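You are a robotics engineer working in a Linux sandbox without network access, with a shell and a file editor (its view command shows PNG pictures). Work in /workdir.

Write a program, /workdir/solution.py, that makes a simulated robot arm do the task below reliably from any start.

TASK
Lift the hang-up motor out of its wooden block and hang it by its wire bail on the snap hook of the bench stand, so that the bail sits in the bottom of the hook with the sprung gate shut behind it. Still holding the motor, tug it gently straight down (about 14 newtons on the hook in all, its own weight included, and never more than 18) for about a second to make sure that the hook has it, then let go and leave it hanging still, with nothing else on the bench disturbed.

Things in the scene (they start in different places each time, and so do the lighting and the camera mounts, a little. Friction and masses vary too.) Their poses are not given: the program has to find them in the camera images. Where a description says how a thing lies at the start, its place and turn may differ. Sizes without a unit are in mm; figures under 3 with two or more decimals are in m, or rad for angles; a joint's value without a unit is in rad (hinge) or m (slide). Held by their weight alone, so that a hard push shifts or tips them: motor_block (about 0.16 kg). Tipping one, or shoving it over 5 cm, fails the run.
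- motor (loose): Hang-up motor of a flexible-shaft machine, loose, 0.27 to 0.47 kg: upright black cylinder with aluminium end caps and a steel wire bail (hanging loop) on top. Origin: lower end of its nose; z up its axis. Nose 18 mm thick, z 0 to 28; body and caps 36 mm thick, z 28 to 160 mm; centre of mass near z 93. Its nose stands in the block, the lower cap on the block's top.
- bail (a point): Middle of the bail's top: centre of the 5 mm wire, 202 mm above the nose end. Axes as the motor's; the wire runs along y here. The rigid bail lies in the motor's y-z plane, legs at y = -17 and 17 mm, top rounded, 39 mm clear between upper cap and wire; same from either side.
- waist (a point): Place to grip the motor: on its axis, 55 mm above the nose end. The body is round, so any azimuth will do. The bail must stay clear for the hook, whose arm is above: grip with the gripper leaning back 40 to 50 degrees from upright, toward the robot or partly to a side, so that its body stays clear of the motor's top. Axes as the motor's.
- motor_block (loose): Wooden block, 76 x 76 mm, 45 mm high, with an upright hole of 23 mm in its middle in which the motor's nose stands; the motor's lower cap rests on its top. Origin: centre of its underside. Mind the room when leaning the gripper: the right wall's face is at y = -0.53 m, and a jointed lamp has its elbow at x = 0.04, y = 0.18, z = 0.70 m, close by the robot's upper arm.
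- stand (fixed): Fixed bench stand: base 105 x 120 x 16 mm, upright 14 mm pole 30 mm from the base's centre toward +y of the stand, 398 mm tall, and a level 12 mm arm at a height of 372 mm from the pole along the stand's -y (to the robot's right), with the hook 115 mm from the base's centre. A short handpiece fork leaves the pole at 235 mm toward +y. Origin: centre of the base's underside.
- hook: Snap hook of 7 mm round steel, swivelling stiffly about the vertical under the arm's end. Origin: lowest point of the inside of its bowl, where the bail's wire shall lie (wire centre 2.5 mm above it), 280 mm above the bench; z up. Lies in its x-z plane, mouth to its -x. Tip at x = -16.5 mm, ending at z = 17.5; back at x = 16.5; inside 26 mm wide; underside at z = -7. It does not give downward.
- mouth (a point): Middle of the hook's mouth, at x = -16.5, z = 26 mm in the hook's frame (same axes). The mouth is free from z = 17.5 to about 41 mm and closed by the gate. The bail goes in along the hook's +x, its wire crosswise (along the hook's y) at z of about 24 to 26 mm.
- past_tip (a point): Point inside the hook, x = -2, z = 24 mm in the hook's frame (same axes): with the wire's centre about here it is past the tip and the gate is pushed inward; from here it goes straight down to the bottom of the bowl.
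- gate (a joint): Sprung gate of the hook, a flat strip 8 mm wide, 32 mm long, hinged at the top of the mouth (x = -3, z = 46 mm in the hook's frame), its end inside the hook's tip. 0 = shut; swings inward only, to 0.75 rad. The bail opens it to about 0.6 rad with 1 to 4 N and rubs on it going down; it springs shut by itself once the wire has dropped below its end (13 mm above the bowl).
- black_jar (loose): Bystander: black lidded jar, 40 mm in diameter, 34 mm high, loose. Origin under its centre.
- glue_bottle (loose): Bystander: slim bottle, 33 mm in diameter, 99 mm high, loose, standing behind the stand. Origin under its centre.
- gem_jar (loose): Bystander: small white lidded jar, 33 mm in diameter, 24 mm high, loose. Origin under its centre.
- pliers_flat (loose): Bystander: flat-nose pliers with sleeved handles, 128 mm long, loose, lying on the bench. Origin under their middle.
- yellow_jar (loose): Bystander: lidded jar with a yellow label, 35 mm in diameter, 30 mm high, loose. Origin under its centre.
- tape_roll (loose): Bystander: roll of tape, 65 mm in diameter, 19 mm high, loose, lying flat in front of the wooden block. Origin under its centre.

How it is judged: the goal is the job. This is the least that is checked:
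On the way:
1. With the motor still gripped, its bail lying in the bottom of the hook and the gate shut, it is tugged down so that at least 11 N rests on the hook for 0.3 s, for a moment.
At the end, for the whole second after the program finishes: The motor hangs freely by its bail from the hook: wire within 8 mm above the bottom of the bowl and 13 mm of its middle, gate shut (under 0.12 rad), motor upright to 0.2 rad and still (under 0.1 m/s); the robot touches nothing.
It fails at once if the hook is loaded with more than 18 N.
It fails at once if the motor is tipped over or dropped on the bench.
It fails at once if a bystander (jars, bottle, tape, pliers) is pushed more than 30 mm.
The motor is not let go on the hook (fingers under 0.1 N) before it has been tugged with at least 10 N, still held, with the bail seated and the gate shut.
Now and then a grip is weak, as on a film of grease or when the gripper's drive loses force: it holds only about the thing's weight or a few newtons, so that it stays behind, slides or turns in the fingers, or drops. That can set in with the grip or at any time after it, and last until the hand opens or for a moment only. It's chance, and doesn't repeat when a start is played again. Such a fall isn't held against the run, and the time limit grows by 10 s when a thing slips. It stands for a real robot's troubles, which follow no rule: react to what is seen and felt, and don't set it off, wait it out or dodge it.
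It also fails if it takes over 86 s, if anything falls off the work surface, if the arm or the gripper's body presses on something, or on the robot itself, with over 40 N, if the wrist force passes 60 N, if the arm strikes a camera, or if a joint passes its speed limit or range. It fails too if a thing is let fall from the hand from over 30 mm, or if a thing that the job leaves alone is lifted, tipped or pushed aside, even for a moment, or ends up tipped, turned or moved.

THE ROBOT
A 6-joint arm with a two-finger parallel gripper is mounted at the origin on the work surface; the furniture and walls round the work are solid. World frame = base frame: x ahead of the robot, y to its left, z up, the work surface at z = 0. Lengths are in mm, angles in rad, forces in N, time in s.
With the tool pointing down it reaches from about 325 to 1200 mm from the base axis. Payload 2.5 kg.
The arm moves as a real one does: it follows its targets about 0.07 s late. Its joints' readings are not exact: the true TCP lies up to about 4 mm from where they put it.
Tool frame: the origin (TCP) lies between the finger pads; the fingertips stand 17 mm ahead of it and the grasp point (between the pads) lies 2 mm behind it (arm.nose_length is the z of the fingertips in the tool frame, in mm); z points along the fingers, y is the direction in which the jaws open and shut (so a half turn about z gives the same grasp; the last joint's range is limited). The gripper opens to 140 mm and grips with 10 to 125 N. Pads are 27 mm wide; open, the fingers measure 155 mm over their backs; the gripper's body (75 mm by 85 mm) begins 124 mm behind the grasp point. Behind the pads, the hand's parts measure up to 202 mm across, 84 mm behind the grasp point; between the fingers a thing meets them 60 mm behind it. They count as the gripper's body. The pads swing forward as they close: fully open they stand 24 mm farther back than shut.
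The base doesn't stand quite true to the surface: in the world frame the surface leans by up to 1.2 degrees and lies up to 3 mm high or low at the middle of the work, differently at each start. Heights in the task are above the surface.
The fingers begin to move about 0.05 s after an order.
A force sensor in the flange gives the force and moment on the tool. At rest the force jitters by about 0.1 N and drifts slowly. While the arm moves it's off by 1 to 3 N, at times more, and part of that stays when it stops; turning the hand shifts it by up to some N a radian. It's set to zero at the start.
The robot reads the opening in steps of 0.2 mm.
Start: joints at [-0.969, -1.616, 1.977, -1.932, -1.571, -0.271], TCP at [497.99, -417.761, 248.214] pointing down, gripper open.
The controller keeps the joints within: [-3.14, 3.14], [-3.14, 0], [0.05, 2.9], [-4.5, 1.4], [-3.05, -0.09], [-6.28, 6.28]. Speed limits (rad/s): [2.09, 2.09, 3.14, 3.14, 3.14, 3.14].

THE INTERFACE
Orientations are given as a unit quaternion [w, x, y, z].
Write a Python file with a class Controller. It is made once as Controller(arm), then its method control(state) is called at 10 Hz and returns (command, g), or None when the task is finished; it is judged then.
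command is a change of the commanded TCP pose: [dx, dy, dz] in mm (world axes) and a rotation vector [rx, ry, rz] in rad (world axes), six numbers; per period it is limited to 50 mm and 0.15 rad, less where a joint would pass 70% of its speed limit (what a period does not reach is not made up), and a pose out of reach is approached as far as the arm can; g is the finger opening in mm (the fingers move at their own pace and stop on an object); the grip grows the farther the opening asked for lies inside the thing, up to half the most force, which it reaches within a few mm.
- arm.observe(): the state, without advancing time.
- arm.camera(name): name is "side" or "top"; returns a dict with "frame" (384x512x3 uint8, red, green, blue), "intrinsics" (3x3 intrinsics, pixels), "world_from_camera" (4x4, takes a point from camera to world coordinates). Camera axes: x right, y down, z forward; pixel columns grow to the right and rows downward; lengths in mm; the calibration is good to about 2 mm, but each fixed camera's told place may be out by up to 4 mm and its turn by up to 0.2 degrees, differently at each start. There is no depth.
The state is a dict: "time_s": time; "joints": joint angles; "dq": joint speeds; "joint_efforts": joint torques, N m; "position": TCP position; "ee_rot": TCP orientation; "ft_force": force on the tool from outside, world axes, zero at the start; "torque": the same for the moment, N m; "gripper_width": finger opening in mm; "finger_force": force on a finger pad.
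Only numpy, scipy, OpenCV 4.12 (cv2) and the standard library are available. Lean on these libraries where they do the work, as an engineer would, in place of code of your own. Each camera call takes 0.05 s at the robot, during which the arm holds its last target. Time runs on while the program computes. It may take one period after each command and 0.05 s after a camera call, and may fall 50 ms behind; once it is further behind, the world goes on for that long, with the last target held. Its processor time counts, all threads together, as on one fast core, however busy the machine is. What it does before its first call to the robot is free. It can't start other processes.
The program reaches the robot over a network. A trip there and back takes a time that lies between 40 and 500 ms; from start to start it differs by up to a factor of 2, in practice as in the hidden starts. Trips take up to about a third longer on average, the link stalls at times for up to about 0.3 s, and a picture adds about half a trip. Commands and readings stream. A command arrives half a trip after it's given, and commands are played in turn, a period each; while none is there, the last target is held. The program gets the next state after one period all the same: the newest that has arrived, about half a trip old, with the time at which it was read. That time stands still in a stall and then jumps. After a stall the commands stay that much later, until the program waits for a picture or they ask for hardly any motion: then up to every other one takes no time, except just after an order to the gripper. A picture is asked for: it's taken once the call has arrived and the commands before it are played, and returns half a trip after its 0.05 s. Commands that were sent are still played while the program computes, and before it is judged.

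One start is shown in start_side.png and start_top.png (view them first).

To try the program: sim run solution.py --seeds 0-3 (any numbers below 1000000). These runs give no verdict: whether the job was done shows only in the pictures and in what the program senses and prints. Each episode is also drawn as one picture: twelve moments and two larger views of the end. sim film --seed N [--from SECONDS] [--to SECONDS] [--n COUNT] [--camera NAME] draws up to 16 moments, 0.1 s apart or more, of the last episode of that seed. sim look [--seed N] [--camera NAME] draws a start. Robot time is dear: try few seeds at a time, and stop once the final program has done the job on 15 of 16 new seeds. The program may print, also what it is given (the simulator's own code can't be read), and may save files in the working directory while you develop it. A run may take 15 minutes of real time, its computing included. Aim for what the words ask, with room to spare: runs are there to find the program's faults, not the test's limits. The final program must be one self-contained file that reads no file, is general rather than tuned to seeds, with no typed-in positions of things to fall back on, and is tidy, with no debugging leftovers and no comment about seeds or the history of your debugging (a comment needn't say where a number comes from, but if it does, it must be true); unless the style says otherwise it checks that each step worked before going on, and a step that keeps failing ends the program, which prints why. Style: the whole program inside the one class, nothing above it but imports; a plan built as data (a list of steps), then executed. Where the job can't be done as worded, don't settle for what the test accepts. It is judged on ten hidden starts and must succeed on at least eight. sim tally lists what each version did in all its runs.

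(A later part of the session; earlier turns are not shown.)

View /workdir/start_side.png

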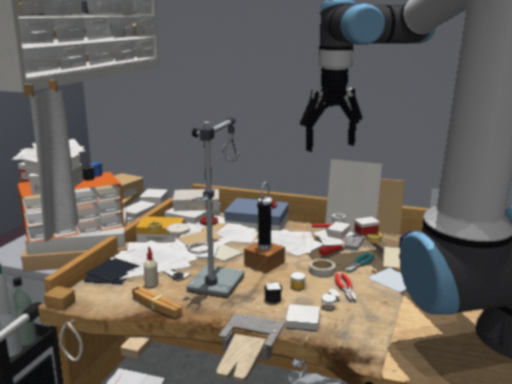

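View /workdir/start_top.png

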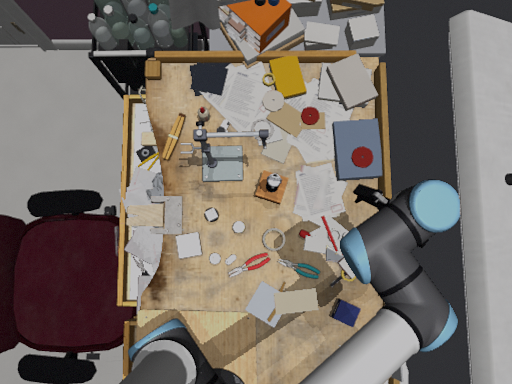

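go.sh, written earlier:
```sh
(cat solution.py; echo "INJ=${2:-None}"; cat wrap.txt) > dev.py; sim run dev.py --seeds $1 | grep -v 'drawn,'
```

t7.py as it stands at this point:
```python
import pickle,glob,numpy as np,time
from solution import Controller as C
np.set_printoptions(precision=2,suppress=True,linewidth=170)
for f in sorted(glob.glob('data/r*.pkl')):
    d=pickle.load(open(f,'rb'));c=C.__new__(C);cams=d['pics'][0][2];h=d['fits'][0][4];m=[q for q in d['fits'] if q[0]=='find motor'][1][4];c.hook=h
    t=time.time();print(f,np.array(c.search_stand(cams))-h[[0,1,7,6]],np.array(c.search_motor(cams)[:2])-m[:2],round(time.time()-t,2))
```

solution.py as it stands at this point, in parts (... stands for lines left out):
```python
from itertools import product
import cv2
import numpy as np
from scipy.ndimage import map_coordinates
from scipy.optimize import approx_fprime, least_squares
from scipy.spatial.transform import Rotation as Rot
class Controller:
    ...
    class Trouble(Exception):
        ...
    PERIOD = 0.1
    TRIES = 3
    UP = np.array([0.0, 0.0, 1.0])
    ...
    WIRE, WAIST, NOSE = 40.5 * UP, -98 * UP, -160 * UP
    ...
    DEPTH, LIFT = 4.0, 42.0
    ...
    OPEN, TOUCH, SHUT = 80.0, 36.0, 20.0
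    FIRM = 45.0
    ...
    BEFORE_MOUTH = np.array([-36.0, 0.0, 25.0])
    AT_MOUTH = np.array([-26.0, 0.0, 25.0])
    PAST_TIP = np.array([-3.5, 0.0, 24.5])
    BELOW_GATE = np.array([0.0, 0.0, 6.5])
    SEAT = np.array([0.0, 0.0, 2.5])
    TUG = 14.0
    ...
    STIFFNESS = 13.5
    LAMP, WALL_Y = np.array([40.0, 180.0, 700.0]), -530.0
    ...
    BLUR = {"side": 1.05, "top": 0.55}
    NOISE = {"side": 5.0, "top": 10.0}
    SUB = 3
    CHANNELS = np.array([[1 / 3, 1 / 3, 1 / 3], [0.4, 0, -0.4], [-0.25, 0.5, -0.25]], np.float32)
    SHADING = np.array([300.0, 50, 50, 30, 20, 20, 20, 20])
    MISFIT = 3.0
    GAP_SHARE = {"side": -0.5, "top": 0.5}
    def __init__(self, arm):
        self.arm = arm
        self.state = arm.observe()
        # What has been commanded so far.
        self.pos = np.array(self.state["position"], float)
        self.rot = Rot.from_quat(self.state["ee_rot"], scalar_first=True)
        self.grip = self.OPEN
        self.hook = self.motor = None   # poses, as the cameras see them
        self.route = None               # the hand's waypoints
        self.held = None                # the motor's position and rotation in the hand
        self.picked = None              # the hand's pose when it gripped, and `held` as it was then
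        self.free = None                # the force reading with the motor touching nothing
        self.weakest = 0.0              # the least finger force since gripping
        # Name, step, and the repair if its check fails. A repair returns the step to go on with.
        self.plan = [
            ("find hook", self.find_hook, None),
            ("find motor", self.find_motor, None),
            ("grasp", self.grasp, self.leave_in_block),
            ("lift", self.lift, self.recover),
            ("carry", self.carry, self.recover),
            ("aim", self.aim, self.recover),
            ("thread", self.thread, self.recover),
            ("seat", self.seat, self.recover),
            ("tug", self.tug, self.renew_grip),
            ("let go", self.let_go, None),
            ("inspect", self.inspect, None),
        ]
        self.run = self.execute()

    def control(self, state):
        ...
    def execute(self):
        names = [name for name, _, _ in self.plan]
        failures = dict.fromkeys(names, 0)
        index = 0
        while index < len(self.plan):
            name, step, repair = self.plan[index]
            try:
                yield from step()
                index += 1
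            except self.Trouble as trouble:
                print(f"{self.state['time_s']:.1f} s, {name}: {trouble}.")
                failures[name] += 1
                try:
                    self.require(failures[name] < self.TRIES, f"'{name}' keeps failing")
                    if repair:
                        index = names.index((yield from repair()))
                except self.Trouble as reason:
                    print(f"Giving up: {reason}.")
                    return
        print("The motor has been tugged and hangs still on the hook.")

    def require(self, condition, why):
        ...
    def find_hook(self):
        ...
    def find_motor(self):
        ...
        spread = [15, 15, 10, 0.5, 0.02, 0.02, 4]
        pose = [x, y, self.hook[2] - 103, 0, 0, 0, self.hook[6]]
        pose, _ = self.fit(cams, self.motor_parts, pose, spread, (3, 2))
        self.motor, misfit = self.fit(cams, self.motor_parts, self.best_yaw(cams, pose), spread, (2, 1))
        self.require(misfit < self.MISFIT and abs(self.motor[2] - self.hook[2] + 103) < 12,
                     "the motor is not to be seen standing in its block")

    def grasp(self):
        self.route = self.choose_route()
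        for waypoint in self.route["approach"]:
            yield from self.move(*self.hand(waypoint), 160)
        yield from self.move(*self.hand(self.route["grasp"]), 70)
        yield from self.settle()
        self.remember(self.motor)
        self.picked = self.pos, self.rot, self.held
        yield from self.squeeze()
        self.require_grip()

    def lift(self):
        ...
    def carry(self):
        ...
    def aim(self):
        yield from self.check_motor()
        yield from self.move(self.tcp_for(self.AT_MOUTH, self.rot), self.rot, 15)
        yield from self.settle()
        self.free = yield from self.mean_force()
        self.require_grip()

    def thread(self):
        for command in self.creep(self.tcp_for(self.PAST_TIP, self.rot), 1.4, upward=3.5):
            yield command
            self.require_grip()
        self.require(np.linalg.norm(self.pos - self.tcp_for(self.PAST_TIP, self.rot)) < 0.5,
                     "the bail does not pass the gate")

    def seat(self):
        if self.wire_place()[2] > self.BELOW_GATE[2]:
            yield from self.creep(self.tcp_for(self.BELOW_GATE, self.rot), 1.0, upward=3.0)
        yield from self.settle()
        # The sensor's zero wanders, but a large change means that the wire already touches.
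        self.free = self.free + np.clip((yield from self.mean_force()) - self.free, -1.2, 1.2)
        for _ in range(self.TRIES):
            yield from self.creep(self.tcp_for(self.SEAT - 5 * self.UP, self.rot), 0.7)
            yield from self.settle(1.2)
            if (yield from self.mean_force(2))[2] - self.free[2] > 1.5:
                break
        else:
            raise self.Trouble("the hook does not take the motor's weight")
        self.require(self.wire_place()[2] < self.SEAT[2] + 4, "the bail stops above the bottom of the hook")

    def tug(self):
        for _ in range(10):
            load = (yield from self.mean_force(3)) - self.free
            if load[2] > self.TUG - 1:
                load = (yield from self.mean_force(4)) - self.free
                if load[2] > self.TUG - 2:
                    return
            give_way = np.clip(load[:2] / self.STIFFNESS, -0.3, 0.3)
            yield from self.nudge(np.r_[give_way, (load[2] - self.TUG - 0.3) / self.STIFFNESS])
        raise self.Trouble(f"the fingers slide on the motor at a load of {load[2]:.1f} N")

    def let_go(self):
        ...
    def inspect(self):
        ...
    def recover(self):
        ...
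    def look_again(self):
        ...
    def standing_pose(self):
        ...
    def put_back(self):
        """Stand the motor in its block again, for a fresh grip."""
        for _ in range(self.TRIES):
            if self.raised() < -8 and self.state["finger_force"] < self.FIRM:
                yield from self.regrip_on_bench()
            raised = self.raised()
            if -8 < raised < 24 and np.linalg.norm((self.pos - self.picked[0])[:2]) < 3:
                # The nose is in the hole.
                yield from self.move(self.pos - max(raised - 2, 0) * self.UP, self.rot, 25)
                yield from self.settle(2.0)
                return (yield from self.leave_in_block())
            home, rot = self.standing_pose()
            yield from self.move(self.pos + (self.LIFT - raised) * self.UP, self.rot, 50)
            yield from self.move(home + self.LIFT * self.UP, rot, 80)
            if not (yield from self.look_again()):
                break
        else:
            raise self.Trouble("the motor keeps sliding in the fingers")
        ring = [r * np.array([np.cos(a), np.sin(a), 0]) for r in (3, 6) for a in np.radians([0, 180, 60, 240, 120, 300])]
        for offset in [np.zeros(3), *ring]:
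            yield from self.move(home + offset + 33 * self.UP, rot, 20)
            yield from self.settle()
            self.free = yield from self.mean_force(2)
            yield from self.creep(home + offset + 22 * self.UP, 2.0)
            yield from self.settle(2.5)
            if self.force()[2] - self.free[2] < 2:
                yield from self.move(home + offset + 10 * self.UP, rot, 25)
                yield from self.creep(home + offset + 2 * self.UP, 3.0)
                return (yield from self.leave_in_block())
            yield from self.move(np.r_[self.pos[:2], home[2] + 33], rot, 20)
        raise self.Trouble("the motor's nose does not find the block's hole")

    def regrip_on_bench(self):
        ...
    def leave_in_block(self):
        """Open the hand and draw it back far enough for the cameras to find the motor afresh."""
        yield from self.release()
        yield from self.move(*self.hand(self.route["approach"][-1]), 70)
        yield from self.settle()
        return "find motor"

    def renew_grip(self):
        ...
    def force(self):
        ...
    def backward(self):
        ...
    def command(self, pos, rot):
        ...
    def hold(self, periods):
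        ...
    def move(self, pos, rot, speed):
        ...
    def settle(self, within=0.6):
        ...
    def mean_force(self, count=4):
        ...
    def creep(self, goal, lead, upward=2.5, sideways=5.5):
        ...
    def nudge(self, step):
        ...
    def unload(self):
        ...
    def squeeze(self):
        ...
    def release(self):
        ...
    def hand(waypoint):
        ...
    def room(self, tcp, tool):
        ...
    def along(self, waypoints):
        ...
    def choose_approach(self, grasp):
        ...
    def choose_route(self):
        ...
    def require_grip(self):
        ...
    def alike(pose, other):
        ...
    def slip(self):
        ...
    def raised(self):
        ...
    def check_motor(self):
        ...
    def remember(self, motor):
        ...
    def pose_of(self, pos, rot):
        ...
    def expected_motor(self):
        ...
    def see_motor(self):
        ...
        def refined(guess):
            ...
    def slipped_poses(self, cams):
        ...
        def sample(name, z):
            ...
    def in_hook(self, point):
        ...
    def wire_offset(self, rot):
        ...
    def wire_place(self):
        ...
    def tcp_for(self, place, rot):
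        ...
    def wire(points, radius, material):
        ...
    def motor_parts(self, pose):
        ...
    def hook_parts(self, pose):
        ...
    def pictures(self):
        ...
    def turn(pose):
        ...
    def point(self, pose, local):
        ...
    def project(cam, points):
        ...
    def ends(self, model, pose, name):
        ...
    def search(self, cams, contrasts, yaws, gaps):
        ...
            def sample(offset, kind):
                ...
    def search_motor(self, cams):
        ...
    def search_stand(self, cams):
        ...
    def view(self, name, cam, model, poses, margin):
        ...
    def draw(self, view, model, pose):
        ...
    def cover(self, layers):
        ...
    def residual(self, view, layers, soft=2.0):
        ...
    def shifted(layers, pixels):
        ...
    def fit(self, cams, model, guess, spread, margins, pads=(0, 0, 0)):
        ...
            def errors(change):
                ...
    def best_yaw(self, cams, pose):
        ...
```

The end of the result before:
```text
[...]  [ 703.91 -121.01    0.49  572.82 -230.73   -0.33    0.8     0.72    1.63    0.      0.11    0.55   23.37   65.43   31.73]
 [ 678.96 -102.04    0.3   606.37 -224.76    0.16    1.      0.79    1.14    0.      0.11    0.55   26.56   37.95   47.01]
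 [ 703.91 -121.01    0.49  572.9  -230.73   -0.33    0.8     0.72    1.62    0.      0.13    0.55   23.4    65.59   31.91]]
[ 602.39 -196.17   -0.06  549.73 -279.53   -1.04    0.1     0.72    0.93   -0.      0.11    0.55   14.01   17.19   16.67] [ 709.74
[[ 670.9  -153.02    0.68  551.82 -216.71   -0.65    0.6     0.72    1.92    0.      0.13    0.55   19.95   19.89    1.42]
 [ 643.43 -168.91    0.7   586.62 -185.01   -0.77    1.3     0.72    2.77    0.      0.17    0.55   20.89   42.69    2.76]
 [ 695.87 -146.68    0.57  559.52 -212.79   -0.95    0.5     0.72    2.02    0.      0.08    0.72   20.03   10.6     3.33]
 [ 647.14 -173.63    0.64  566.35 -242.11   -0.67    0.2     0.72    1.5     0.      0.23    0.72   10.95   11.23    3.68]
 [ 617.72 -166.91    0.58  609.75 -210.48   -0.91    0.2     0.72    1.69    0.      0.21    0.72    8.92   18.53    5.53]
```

```bash
cd /workdir; python3 - <<'E'
s=open('solution.py').read()
a=s.index("    def thread(self)");b=s.index("    def seat(self)")
s=s[:a]+'''    def thread(self):
        for _ in range(self.TRIES):
            goal = self.tcp_for(self.PAST_TIP, self.rot)
            for command in self.creep(goal, 1.4, upward=3.5):
                yield command
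                self.require_grip()
            self.require(np.linalg.norm(self.pos - goal) < 3, "the bail does not pass the gate")
            # The gate's push can turn the motor between the pads and leave the wire behind.
            yield from self.settle(1.2)
            seen = self.see_motor()
            wire = self.in_hook(self.point(seen, self.WIRE))
            if wire[0] > self.PAST_TIP[0] - 4:
                return
            self.require(wire[2] > 21, "the bail lies on the tip of the hook")
            self.remember(seen)
        raise self.Trouble("the bail stays in front of the gate")

'''+s[b:]
s=s.replace('''        if self.wire_place()[2] > self.BELOW_GATE[2]:''','''        if self.wire_place()[2] > self.BELOW_GATE[2]:''')
open('solution.py','w').write(s)
E
cat > w.py <<'E'
import pickle,glob,numpy as np,sys
from solution import Controller as C
c=C.__new__(C)
np.set_printoptions(precision=1,suppress=True,linewidth=190)
for f in sorted(glob.glob('data/r*.pkl')):
    if int(f[6:9])<int(sys.argv[1]):continue
    try:d=pickle.load(open(f,'rb'))
    except EOFError:continue
    L=d['log'];T=[l for l in L if l[0]=='thread'];G=[l for l in L if l[0]=='tug']
    if not G:continue
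    h=c.hook=d['fits'][0][4];F=np.array([l[1]['ft_force'] for l in T]);F-=F[:4].mean(0)
    free=np.array([l[1]['ft_force'] for l in L if l[0]=='seat'])[:,2];free=np.median(free[-45:-20])
    Z=np.array([l[1]['ft_force'][2] for l in L if l[0] in('tug','let go','seat')])-free
    a=d['route']['hang'][3];w=lambda n:c.in_hook(c.point([q for q in d['fits'] if q[0]==n][-1][4],c.WIRE))
    gr=[l for l in L if l[0]=='grasp'];print(f[6:9],'az %.2f'%(a-h[3]),'w %.1f %.1f %.1f'%(T[0][1]['gripper_width'],T[-1][1]['gripper_width'],G[-1][1]['gripper_width']),'gate %.1f'%np.hypot(*F[:,:2].T).max(),'peak %.1f >12: %.1fs'%(Z.max(),(Z>12).sum()/10),'thr',w('thread'),'end',w('inspect'),'misfit',np.array([[q[5] for q in d['fits'] if q[0]==n][-1] for n in('find hook','find motor','lift','aim','thread','inspect')]))
E
sh go.sh 34,16,25 2>&1 | cut -c1-200; python3 w.py 39
```

```text
seed 34: ran (50.38 s, 5.65 s of it while the program computed)
  peaks (forces smoothed over 0.04 s; joint_speed as a share of its limit): {'wrist_N': 10.86, 'joint_speed': 0.32}
  printed:
    data/r039.pkl
    tug [-1.17 -1.27 13.6 ] [ 0.09 -0.71  1.29]
    46.3 s, inspect: the motor still swings.
    The motor has been tugged and hangs still on the hook.
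    ['find hook 0.0', 'find motor 0.6', 'grasp 2.8', 'lift 9.7', 'carry 12.3', 'aim 15.2', 'thread 18.0', 'seat 28.4', 'tug 37.7', 'let go 40.4', 'inspect 44.2', 'inspect 46.3']
seed 16: ran (45.18 s, 3.88 s of it while the program computed)
  peaks (forces smoothed over 0.04 s; joint_speed as a share of its limit): {'wrist_N': 10.65, 'joint_speed': 0.31}
  printed:
    data/r041.pkl
    tug [-0.73 -1.05 12.97] [ 0.17 -0.69  1.48]
    The motor has been tugged and hangs still on the hook.
    ['find hook 0.0', 'find motor 0.6', 'grasp 2.1', 'lift 9.4', 'carry 12.1', 'aim 14.8', 'thread 17.6', 'seat 25.1', 'tug 33.8', 'let go 37.5', 'inspect 41.5']
seed 25: ran (46.19 s, 3.62 s of it while the program computed)
  peaks (forces smoothed over 0.04 s; joint_speed as a share of its limit): {'wrist_N': 9.0, 'joint_speed': 0.38}
  printed:
    data/r040.pkl
    tug [-0.47  0.03 13.66] [ 0.18 -0.54 -0.53]
    The motor has been tugged and hangs still on the hook.
    ['find hook 0.0', 'find motor 0.7', 'grasp 2.4', 'lift 8.8', 'carry 11.6', 'aim 14.0', 'thread 17.0', 'seat 25.4', 'tug 35.6', 'let go 38.3', 'inspect 42.2']
3 run
039 az 0.81 w 33.1 32.4 32.4 gate 1.9 peak 13.7 >12: 1.7s thr [-3.6 -0.9 24.1] end [-0.9 -0.3  2.9] misfit [0.4 0.8 0.8 0.8 1.2 1.3]
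040 az 0.64 w 33.3 33.3 33.3 gate 2.3 peak 13.6 >12: 1.5s thr [-4.9  0.5 24.9] end [-0.5 -0.4  0. ] misfit [0.6 0.7 0.6 0.9 1.3 1.4]
041 az 0.83 w 33.3 33.3 33.3 gate 2.6 peak 13.6 >12: 2.5s thr [-4.7 -0.4 24.5] end [ 1.3 -2.6  2.4] misfit [0.6 1.  1.  1.  1.2 1.3]
```

```bash
cd /workdir; python3 - <<'E'
s=open('solution.py').read()
def rep(a,b):
    global s
    assert s.count(a)==1,a
    s=s.replace(a,b)
rep('''            ("grasp", self.grasp,''','''            ("plan route", self.plan_route, None),
            ("grasp", self.grasp,''')
rep('''    def grasp(self):
        self.route = self.choose_route()
''','''    def plan_route(self):
        self.route = self.choose_route()
        yield from self.hold(1)

    def grasp(self):
''')
rep("self.SEAT - 5 * self.UP","self.SEAT - 7 * self.UP")
rep('''                load = (yield from self.mean_force(4)) - self.free
                if load[2] > self.TUG - 2:
''','''                load = (yield from self.mean_force(2)) - self.free
                if load[2] > self.TUG - 2:
                    print(f"Tugged with {load[2]:.1f} N on the hook.")
''')
rep('''        yield from self.move(*self.hand(self.route["approach"][-1]), 70)
''','''        for waypoint in (self.route["grasp"], self.route["approach"][-1]):
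            yield from self.move(*self.hand(waypoint), 70)
''')
rep('''        print("The motor has been tugged and hangs still on the hook.")''','''        print("The motor hangs still on the hook.")''')
rep('''        ring = [r * np.array([np.cos(a), np.sin(a), 0]) for r in (3, 6) for a in np.radians([0, 180, 60, 240, 120, 300])]
''','''        # Feel for the hole: at the expected place first, then on two rings round it.
        bearings = np.radians([0, 180, 60, 240, 120, 300])
        ring = [radius * np.array([np.cos(a), np.sin(a), 0]) for radius in (3, 6) for a in bearings]
''')
rep("(None, 0)","") if "(None, 0)" in s else None
open('solution.py','w').write(s)
E
awk 'length>120{print FILENAME": "FNR}' solution.py; python3 -m pyflakes solution.py 2>&1 | head; sed -n 1,560p solution.py
```

```text
from itertools import product

import cv2
import numpy as np
from scipy.ndimage import map_coordinates
from scipy.optimize import approx_fprime, least_squares
from scipy.spatial.transform import Rotation as Rot


class Controller:
    """Hangs the motor on the snap hook, tugs it and lets go. Units: mm, rad, N, s.

    The hook and the motor are located by fitting drawn models to both cameras. The bail is located
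    again right in front of the hook, so that errors of the cameras and of the arm cancel.
    Each step is a generator that yields one command per control period.
    """

    class Trouble(Exception):
        """A check failed."""

    PERIOD = 0.1
    TRIES = 3
    UP = np.array([0.0, 0.0, 1.0])

    # Points on the motor, from the middle of its upper cap's top. It is gripped
    # a little above the waist, which keeps the fingertips clear of the block.
    WIRE, WAIST, NOSE = 40.5 * UP, -98 * UP, -160 * UP
    # How far the TCP goes beyond the motor's axis, so that the pads lie fully on it; the lift out of the block.
    DEPTH, LIFT = 4.0, 42.0
    # Finger openings, and the finger force of a sound grip.
    OPEN, TOUCH, SHUT = 80.0, 36.0, 20.0
    FIRM = 45.0
    # Places of the bail's wire in the hook's frame, and the load that the tug puts on the hook.
    BEFORE_MOUTH = np.array([-36.0, 0.0, 25.0])
    AT_MOUTH = np.array([-26.0, 0.0, 25.0])
    PAST_TIP = np.array([-3.5, 0.0, 24.5])
    BELOW_GATE = np.array([0.0, 0.0, 6.5])
    SEAT = np.array([0.0, 0.0, 2.5])
    TUG = 14.0
    # N/mm, a little more than arm and grip have, so that a tug comes up to its load from below.
    STIFFNESS = 13.5
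    LAMP, WALL_Y = np.array([40.0, 180.0, 700.0]), -530.0

    # Pictures: blur (px) and noise (grey levels) per camera, rays per pixel side, brightness and two
    # colour differences from RGB, expected sizes of the shading terms, largest misfit of a true match.
    BLUR = {"side": 1.05, "top": 0.55}
    NOISE = {"side": 5.0, "top": 10.0}
    SUB = 3
    CHANNELS = np.array([[1 / 3, 1 / 3, 1 / 3], [0.4, 0, -0.4], [-0.25, 0.5, -0.25]], np.float32)
    SHADING = np.array([300.0, 50, 50, 30, 20, 20, 20, 20])
    MISFIT = 3.0
    GAP_SHARE = {"side": -0.5, "top": 0.5}

    def __init__(self, arm):
        self.arm = arm
        self.state = arm.observe()
        # What has been commanded so far.
        self.pos = np.array(self.state["position"], float)
        self.rot = Rot.from_quat(self.state["ee_rot"], scalar_first=True)
        self.grip = self.OPEN
        self.hook = self.motor = None   # poses, as the cameras see them
        self.route = None               # the hand's waypoints
        self.held = None                # the motor's position and rotation in the hand
        self.picked = None              # the hand's pose when it gripped, and `held` as it was then
        self.free = None                # the force reading with the motor touching nothing
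        self.weakest = 0.0              # the least finger force since gripping
        # Name, step, and the repair if its check fails. A repair returns the step to go on with.
        self.plan = [
            ("find hook", self.find_hook, None),
            ("find motor", self.find_motor, None),
            ("plan route", self.plan_route, None),
            ("grasp", self.grasp, self.leave_in_block),
            ("lift", self.lift, self.recover),
            ("carry", self.carry, self.recover),
            ("aim", self.aim, self.recover),
            ("thread", self.thread, self.recover),
            ("seat", self.seat, self.recover),
            ("tug", self.tug, self.renew_grip),
            ("let go", self.let_go, None),
            ("inspect", self.inspect, None),
        ]
        self.run = self.execute()

    def control(self, state):
        self.state = state
        self.weakest = min(self.weakest, state["finger_force"])
        return next(self.run, None)

    def execute(self):
        names = [name for name, _, _ in self.plan]
        failures = dict.fromkeys(names, 0)
        index = 0
        while index < len(self.plan):
            name, step, repair = self.plan[index]
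            try:
                yield from step()
                index += 1
            except self.Trouble as trouble:
                print(f"{self.state['time_s']:.1f} s, {name}: {trouble}.")
                failures[name] += 1
                try:
                    self.require(failures[name] < self.TRIES, f"'{name}' keeps failing")
                    if repair:
                        index = names.index((yield from repair()))
                except self.Trouble as reason:
                    print(f"Giving up: {reason}.")
                    return
        print("The motor hangs still on the hook.")

    def require(self, condition, why):
        if not condition:
            raise self.Trouble(why)

    # ------------------------------------------------------------------ steps

    def find_hook(self):
        yield from self.hold(1)
        cams = self.pictures()
        x, y, yaw, gap = self.search_stand(cams)
        self.hook, misfit = self.fit(cams, self.hook_parts, [x, y, 280, yaw, 0, 0, gap, yaw],
                                     [15, 15, 10, 0.4, 0.01, 0.01, 8, 0.1], (3, 2, 1, 1))
        self.require(misfit < self.MISFIT and abs(self.hook[2] - 280) < 18, "the hook is not to be seen")

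    def find_motor(self):
        yield from self.hold(1)
        cams = self.pictures()
        x, y, _, _ = self.search_motor(cams)
        spread = [15, 15, 10, 0.5, 0.02, 0.02, 4]
        pose = [x, y, self.hook[2] - 103, 0, 0, 0, self.hook[6]]
        pose, _ = self.fit(cams, self.motor_parts, pose, spread, (3, 2))
        self.motor, misfit = self.fit(cams, self.motor_parts, self.best_yaw(cams, pose), spread, (2, 1))
        self.require(misfit < self.MISFIT and abs(self.motor[2] - self.hook[2] + 103) < 12,
                     "the motor is not to be seen standing in its block")

    def plan_route(self):
        self.route = self.choose_route()
        yield from self.hold(1)

    def grasp(self):
        for waypoint in self.route["approach"]:
            yield from self.move(*self.hand(waypoint), 160)
        yield from self.move(*self.hand(self.route["grasp"]), 70)
        yield from self.settle()
        self.remember(self.motor)
        self.picked = self.pos, self.rot, self.held
        yield from self.squeeze()
        self.require_grip()

    def lift(self):
        for command in self.move(self.pos + self.LIFT * self.UP, self.rot, 25):
            yield command
            self.require_grip()
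        yield from self.check_motor()
        self.picked = *self.picked[:2], self.held

    def carry(self):
        rot = self.hand(self.route["hang"])[1]
        goal = self.tcp_for(self.BEFORE_MOUTH, rot)
        for pos, speed in ((np.r_[goal[:2], self.pos[2]], 100), (goal, 50)):
            for command in self.move(pos, rot, speed):
                yield command
                self.require_grip()

    def aim(self):
        yield from self.check_motor()
        yield from self.move(self.tcp_for(self.AT_MOUTH, self.rot), self.rot, 15)
        yield from self.settle()
        self.free = yield from self.mean_force()
        self.require_grip()

    def thread(self):
        for _ in range(self.TRIES):
            goal = self.tcp_for(self.PAST_TIP, self.rot)
            for command in self.creep(goal, 1.4, upward=3.5):
                yield command
                self.require_grip()
            self.require(np.linalg.norm(self.pos - goal) < 3, "the bail does not pass the gate")
            # The gate's push can turn the motor between the pads and leave the wire behind.
            yield from self.settle(1.2)
            seen = self.see_motor()
            wire = self.in_hook(self.point(seen, self.WIRE))
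            if wire[0] > self.PAST_TIP[0] - 4:
                return
            self.require(wire[2] > 21, "the bail lies on the tip of the hook")
            self.remember(seen)
        raise self.Trouble("the bail stays in front of the gate")

    def seat(self):
        if self.wire_place()[2] > self.BELOW_GATE[2]:
            yield from self.creep(self.tcp_for(self.BELOW_GATE, self.rot), 1.0, upward=3.0)
        yield from self.settle()
        # The sensor's zero wanders, but a large change means that the wire already touches.
        self.free = self.free + np.clip((yield from self.mean_force()) - self.free, -1.2, 1.2)
        for _ in range(self.TRIES):
            yield from self.creep(self.tcp_for(self.SEAT - 7 * self.UP, self.rot), 0.7)
            yield from self.settle(1.2)
            if (yield from self.mean_force(2))[2] - self.free[2] > 1.5:
                break
        else:
            raise self.Trouble("the hook does not take the motor's weight")
        self.require(self.wire_place()[2] < self.SEAT[2] + 4, "the bail stops above the bottom of the hook")

    def tug(self):
        for _ in range(10):
            load = (yield from self.mean_force(3)) - self.free
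            if load[2] > self.TUG - 1:
                load = (yield from self.mean_force(2)) - self.free
                if load[2] > self.TUG - 2:
                    print(f"Tugged with {load[2]:.1f} N on the hook.")
                    return
            give_way = np.clip(load[:2] / self.STIFFNESS, -0.3, 0.3)
            yield from self.nudge(np.r_[give_way, (load[2] - self.TUG - 0.3) / self.STIFFNESS])
        raise self.Trouble(f"the fingers slide on the motor at a load of {load[2]:.1f} N")

    def let_go(self):
        yield from self.unload()
        yield from self.release()
        yield from self.move(self.pos + 55 * self.backward(), self.rot, 60)
        yield from self.settle()

    def inspect(self):
        hanging = np.r_[self.point(self.hook, self.SEAT - self.WIRE), self.expected_motor()[3], self.hook[4:7]]
        noses = []
        for _ in range(2):
            yield from self.hold(2)
            pose, misfit = self.fit(self.pictures(), self.motor_parts, hanging,
                                    [6, 6, 8, 0.2, 0.02, 0.02, 0.3], (3, 1))
            wire = self.in_hook(self.point(pose, self.WIRE))
            self.require(misfit < self.MISFIT and np.linalg.norm(wire[:2]) < 10 and abs(wire[2] - self.SEAT[2]) < 5,
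                         "the motor is not to be seen in the bottom of the hook")
            noses.append(self.point(pose, self.NOSE))
        self.require(np.linalg.norm(noses[1] - noses[0]) < 6, "the motor still swings")

    # ------------------------------------------------------------------ repairs

    def recover(self):
        """See where the motor has got to after a slip or a collision, and go on from there."""
        moved = yield from self.look_again()
        firm, wire = self.state["finger_force"] > self.FIRM, self.wire_place()
        if wire[0] > self.BEFORE_MOUTH[0] + 4 and abs(wire[1]) < 25 and wire[2] > -12:
            if wire[0] > -11 and wire[2] < 21:
                return "seat"
            if wire[0] > -18 and wire[2] < self.AT_MOUTH[2] - 2 and not firm:
                # A motor that is barely held would fall if it were drawn back over the tip.
                yield from self.creep(self.tcp_for(self.PAST_TIP, self.rot), 1.4, upward=6.0)
                return "seat"
            self.free = yield from self.mean_force()
            height = self.AT_MOUTH[2] if wire[2] > 17 else wire[2]
            for x in (wire[0], self.BEFORE_MOUTH[0]):
                yield from self.creep(self.tcp_for([x, wire[1], height], self.rot), 2.0, upward=5.0, sideways=7.0)
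            moved |= yield from self.look_again()
            self.require(self.wire_place()[0] < self.AT_MOUTH[0], "the bail is caught on the hook")
        # Behind the gate there is no way back, so a grip goes on only if it is firm
        # and any slip is explained by a loss of finger force that is now over.
        slid, turned = self.slip()
        explained = not moved or self.weakest < self.FIRM
        if firm and explained and slid < 20 and abs(turned) < 0.08 and self.raised() > self.LIFT - 6:
            self.weakest = self.state["finger_force"]
            return "carry"
        return (yield from self.put_back())

    def look_again(self):
        """Note how the motor sits in the hand now. Returns whether it has moved there."""
        yield from self.settle(2.0)
        self.require(self.state["gripper_width"] > self.TOUCH - 8, "the motor has fallen out of the fingers")
        expected, seen = self.expected_motor(), self.see_motor()
        self.remember(seen)
        return not self.alike(seen, expected)

    def standing_pose(self):
        """A pose of the hand that stands the motor, as it is held now, where it was picked up."""
        pos, rot, (first_pos, first_rot) = self.picked
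        slid, turned = self.slip()
        nose = first_pos + first_rot.apply(self.NOSE)
        hole = pos + rot.apply(nose)
        if abs(turned) < 0.08:
            nose = nose - slid * first_rot.apply(self.UP)
        else:
            nose = self.held[0] + self.held[1].apply(self.NOSE)
            rot = rot * Rot.from_rotvec([0, -turned, 0])
        for spin in (0, 0.2, -0.2, 0.4, -0.4, 0.6, -0.6, 0.8):
            spun = Rot.from_rotvec(spin * self.UP) * rot
            home = hole - spun.apply(nose)
            if self.room(np.array([home, home + self.LIFT * self.UP]), spun.apply([self.UP] * 2)) > 0:
                return home, spun
        raise self.Trouble("the arm has no room to put the motor back")

    def put_back(self):
        """Stand the motor in its block again, for a fresh grip."""
        for _ in range(self.TRIES):
            if self.raised() < -8 and self.state["finger_force"] < self.FIRM:
                yield from self.regrip_on_bench()
            raised = self.raised()
            if -8 < raised < 24 and np.linalg.norm((self.pos - self.picked[0])[:2]) < 3:
                # The nose is in the hole.
                yield from self.move(self.pos - max(raised - 2, 0) * self.UP, self.rot, 25)
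                yield from self.settle(2.0)
                return (yield from self.leave_in_block())
            home, rot = self.standing_pose()
            yield from self.move(self.pos + (self.LIFT - raised) * self.UP, self.rot, 50)
            yield from self.move(home + self.LIFT * self.UP, rot, 80)
            if not (yield from self.look_again()):
                break
        else:
            raise self.Trouble("the motor keeps sliding in the fingers")
        # Feel for the hole: at the expected place first, then on two rings round it.
        bearings = np.radians([0, 180, 60, 240, 120, 300])
        ring = [radius * np.array([np.cos(a), np.sin(a), 0]) for radius in (3, 6) for a in bearings]
        for offset in [np.zeros(3), *ring]:
            yield from self.move(home + offset + 33 * self.UP, rot, 20)
            yield from self.settle()
            self.free = yield from self.mean_force(2)
            yield from self.creep(home + offset + 22 * self.UP, 2.0)
            yield from self.settle(2.5)
            if self.force()[2] - self.free[2] < 2:
                yield from self.move(home + offset + 10 * self.UP, rot, 25)
                yield from self.creep(home + offset + 2 * self.UP, 3.0)
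                return (yield from self.leave_in_block())
            yield from self.move(np.r_[self.pos[:2], home[2] + 33], rot, 20)
        raise self.Trouble("the motor's nose does not find the block's hole")

    def regrip_on_bench(self):
        """The motor has slid down onto its nose: open and shut the fingers before it has time to topple."""
        for self.grip in (self.TOUCH + 6, self.TOUCH + 6, self.SHUT):
            yield from self.hold(1)
        yield from self.hold(12)
        yield from self.look_again()

    def leave_in_block(self):
        """Open the hand and draw it back far enough for the cameras to find the motor afresh."""
        yield from self.release()
        for waypoint in (self.route["grasp"], self.route["approach"][-1]):
            yield from self.move(*self.hand(waypoint), 70)
        yield from self.settle()
        return "find motor"

    def renew_grip(self):
        """The shut gate keeps the bail in, so the grip has to be renewed with the motor on the hook."""
        yield from self.unload()
        print("Opening the hand on the hook for a fresh grip.")
        yield from self.release()
        yield from self.move(self.pos + 5 * self.UP, self.rot, 20)
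        yield from self.squeeze()
        return "tug"

    # ------------------------------------------------------------------ motion

    def force(self):
        return np.array(self.state["ft_force"], float)

    def backward(self):
        """The level direction from the fingertips toward the wrist."""
        way = -self.rot.apply(self.UP) * [1, 1, 0]
        return way / np.linalg.norm(way)

    def command(self, pos, rot):
        change = np.r_[pos - self.pos, (rot * self.rot.inv()).as_rotvec()]
        self.pos, self.rot = pos, rot
        return change, float(self.grip)

    def hold(self, periods):
        for _ in range(periods):
            yield self.command(self.pos, self.rot)

    def move(self, pos, rot, speed):
        """A straight move that starts and stops softly, at the given mean speed."""
        start, start_rot = self.pos, self.rot
        turn = (rot * start_rot.inv()).as_rotvec()
        duration = max(np.linalg.norm(pos - start) / speed, np.linalg.norm(turn) / 0.75, 0.3)
        for phase in np.linspace(0, np.pi, int(duration / self.PERIOD) + 2)[1:]:
            share = (1 - np.cos(phase)) / 2
            yield self.command(start + share * (pos - start), Rot.from_rotvec(share * turn) * start_rot)

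    def settle(self, within=0.6):
        """Wait until the readings show the arm at rest where it was sent."""
        for _ in range(25):
            if np.linalg.norm(self.state["position"] - self.pos) < within and np.abs(self.state["dq"]).max() < 0.01:
                return
            yield from self.hold(1)
        self.require(np.linalg.norm(self.state["position"] - self.pos) < 3, "the arm has not gone where it was sent")

    def mean_force(self, count=4):
        """The mean of the next few distinct force readings."""
        readings = {}
        while len(readings) < count:
            yield from self.hold(1)
            readings[self.state["time_s"]] = self.force()
        return np.mean(list(readings.values()), axis=0)

    def creep(self, goal, lead, upward=2.5, sideways=5.5):
        """Move straight toward a goal until the force on the motor passes an upward or a sideways limit.

        The command is never more than `lead` beyond where the arm was last seen,
        so that late readings cannot lead to a hard push.
        """
        way = (goal - self.pos) / (np.linalg.norm(goal - self.pos) + 1e-9)
        for _ in range(200):
            left, load = (goal - self.pos) @ way, self.force() - self.free
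            if left < 1e-3 or load[2] > upward or np.linalg.norm(load) > np.hypot(upward, sideways):
                return
            step = min(left, lead / 3, lead - (self.pos - self.state["position"]) @ way)
            yield self.command(self.pos + max(step, 0) * way, self.rot)

    def nudge(self, step):
        """Make a small move in contact and wait until the readings show all of it."""
        before, length = np.array(self.state["position"]), np.linalg.norm(step) + 1e-9
        for _ in range(3):
            yield self.command(self.pos + step / 3, self.rot)
        seen = {}
        for _ in range(18):
            yield from self.hold(1)
            seen[self.state["time_s"]] = (self.state["position"] - before) @ step / length
            *_, earlier, latest = 0, *seen.values()
            if latest > 0.25 * length and latest - earlier < 0.02:
                return

    def unload(self):
        """Raise the hand until the hook carries little more than the motor's weight."""
        load = (yield from self.mean_force(1))[2] - self.free[2]
        if load > 6:
            yield from self.nudge((load - 4) / 11 * self.UP)

    def squeeze(self):
        """Close the fingers gently and wait for the full grip."""
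        for self.grip in np.r_[np.linspace(58, self.TOUCH - 4, 12), self.SHUT]:
            yield from self.hold(1)
        for _ in range(18):
            if self.state["finger_force"] > self.FIRM:
                break
            yield from self.hold(1)
        yield from self.hold(2)
        self.weakest = self.state["finger_force"]

    def release(self):
        """Open the fingers gently and wait until they are open."""
        for self.grip in np.r_[np.linspace(self.TOUCH - 4, 42, 10), np.linspace(46, self.OPEN, 6)]:
            yield from self.hold(1)
        for _ in range(20):
            if self.state["gripper_width"] > 60:
                return
            yield from self.hold(1)
        raise self.Trouble("the fingers do not open")

    # ------------------------------------------------------------------ room for the arm

    @staticmethod
    def hand(waypoint):
        """TCP position and orientation of waypoints (x, y, z, azimuth, lean)."""
        azimuth, lean = waypoint[..., 3], waypoint[..., 4]
        return waypoint[..., :3], Rot.from_euler("ZYX", np.stack([azimuth, -lean, np.full_like(lean, np.pi)], -1))

    def room(self, tcp, tool):
        """The least gap that the arm (a UR10e) leaves to the lamp, the wall and its own shoulder,
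        over rows of TCP positions and tool directions. The lamp's share allows for a base that is not level."""
        wrist3 = tcp - 342.5 * tool
        pan = np.arctan2(wrist3[:, 1], wrist3[:, 0]) - np.arcsin(
            np.minimum(174.15 / np.hypot(wrist3[:, 0], wrist3[:, 1]), 1))
        ahead = np.stack([np.cos(pan), np.sin(pan), np.zeros_like(pan)], 1)
        left = np.cross(self.UP, ahead)
        link = np.cross(tool, left)
        wrist1 = wrist3 - 119.85 * link / np.linalg.norm(link, axis=1, keepdims=True) - 174.15 * left
        out, up = (wrist1 * ahead).sum(1), wrist1[:, 2] - 180.7
        span = np.hypot(out, up)
        rise = np.arctan2(up, out) + np.arccos(np.clip((612.7**2 + span**2 - 571.55**2) / (2 * 612.7 * span), -1, 1))
        upper_arm = np.cos(rise)[:, None] * ahead + np.sin(rise)[:, None] * self.UP
        lamp = np.linalg.norm(np.cross(self.LAMP - 180.7 * self.UP - 176 * left, upper_arm), axis=1) - 90
        wall = np.minimum(wrist1[:, 1] - 20 * left[:, 1], wrist3[:, 1]) - self.WALL_Y - 55
        return min(lamp.min(), wall.min(), span.min() - 210)

    def along(self, waypoints):
        """Poses of the hand at short steps along a path, without the first."""
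        corners = np.array(waypoints)
        return self.hand(np.linspace(corners[:-1], corners[1:], 7)[1:].reshape(-1, 5))

    def choose_approach(self, grasp):
        """The room and waypoints of the best way to a grasp that misses the motor and the clutter by the wall."""
        waist, azimuth, lean = self.point(self.motor, self.WAIST), grasp[3], grasp[4]
        heading, pitch, _ = self.rot.as_euler("ZYX")
        start = np.r_[self.pos, heading, -pitch]
        # The open hand as balls: tool y, tool z, radius.
        balls = np.array([[48, 5, 16], [-48, 5, 16], [55, -40, 18], [-55, -40, 18], [65, -84, 22], [-65, -84, 22],
                          [0, -85, 25], [0, -165, 50]])
        options = []
        bearings = (2.2, 1.7, 1.2, 0.8, azimuth)
        for near_lean, bearing, far_lean in product((0.55, lean), bearings, (0.1, 0.45, lean)):
            near = np.r_[waist + [-60 * np.cos(azimuth), -60 * np.sin(azimuth), 8], azimuth, near_lean]
            far = np.r_[waist + [-125 * np.cos(bearing), -125 * np.sin(bearing), 35], azimuth, far_lean]
            path = [near] if np.linalg.norm(self.pos - near[:3]) < 45 else [far, near]
            tcp, rot = self.along([start, *path])
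            x, y, z = (tcp[..., None] + rot.as_matrix()[..., 1:] @ balls[:, :2].T).transpose(1, 0, 2)
            off_motor = np.hypot(x - waist[0], y - waist[1]) - balls[:, 2] > 30
            off_wall = (y - balls[:, 2] - self.WALL_Y)[z - balls[:, 2] < 215].min() - 40
            if off_motor.all():
                tcp, rot = self.along([start, *path, grasp])
                options.append((min(self.room(tcp, rot.apply(self.UP)), off_wall), path))
        return max(options, key=lambda option: option[0], default=(-np.inf, None))

    def choose_route(self):
        """The approach, grasp and hanging pose that leave the arm most room.

        Free to choose are the hand's azimuth and lean, and a small skew of the bail in the hook.
        """
        waist = self.point(self.motor, self.WAIST)
        before, inside = (self.point(self.hook, place) - self.WIRE + self.WAIST
                          for place in (self.BEFORE_MOUTH, self.PAST_TIP))
        turn = (self.hook[3] - self.motor[3] + 0.9) % np.pi - 0.9
        options = []
        for lean, skew, azimuth in product(np.radians([41, 45, 49]), (0, -0.15, 0.15, -0.3, 0.3),
                                           np.arange(-0.3, 1.6, 0.1)):
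            hang = azimuth + turn + skew
            # The hand keeps away from the stand's pole and from behind the hook.
            if -0.4 < hang - self.hook[3] < 2.2:
                deeper = self.DEPTH * np.array([np.cos(azimuth), np.sin(azimuth), 0])
                grasp = np.r_[waist + deeper, azimuth, lean]
                tcp, rot = self.along([grasp, grasp + [0, 0, self.LIFT, 0, 0],
                                       np.r_[before[:2], waist[2] + self.LIFT, hang, lean],
                                       np.r_[before, hang, lean], np.r_[inside, hang, lean]])
                room = self.room(tcp, rot.apply(self.UP))
                # With the hand side-on to the hook, the gate's push cannot turn the motor between the pads.
                score = (min(room, 30) - 45 * abs(skew) - 30 * abs(lean - np.pi / 4)
                         - 12 * abs(hang - self.hook[3] - 1.35))
                options.append((score, room, grasp, np.r_[before, hang, lean]))
        approaches, best_score, best = {}, -np.inf, None
        for score, room, grasp, hang in sorted(options, key=lambda option: -option[0]):
            if score < best_score or room < 0:
                continue
            if tuple(grasp) not in approaches:
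                approaches[tuple(grasp)] = self.choose_approach(grasp)
            approach_room, approach = approaches[tuple(grasp)]
            score -= max(min(room, 20) - approach_room, 0)
            if approach_room > 0 and score > best_score:
                best_score, best = score, {"approach": approach, "grasp": grasp, "hang": hang}
        self.require(best, "the arm has no room between the lamp and the wall")
        return best

    # ------------------------------------------------------------------ the motor in the hand

    def require_grip(self):
        self.require(self.weakest > self.FIRM, "the grip is weak")

    @staticmethod
    def alike(pose, other):
        shift = pose - other
        return abs(shift[2]) < 4 and np.linalg.norm(shift[:2]) < 10 and np.linalg.norm(shift[4:6]) < 0.09

    def slip(self):
        """How far the motor has slid down and turned between the pads since it was picked up."""
        first_pos, first_rot = self.picked[2]
        axis, first_axis = self.held[1].apply(self.UP), first_rot.apply(self.UP)
        return first_pos @ first_axis - self.held[0] @ axis, np.arcsin(np.cross(first_axis, axis)[1])

    def raised(self):
        """How much higher the motor's nose is than it stood in the block."""
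        return (self.point(self.expected_motor(), self.NOSE) - self.point(self.motor, self.NOSE))[2]

    def check_motor(self):
        """Check in the pictures that the motor sits in the hand as before, and note exactly how."""
        yield from self.settle()
        self.require_grip()
        seen = self.see_motor()
```

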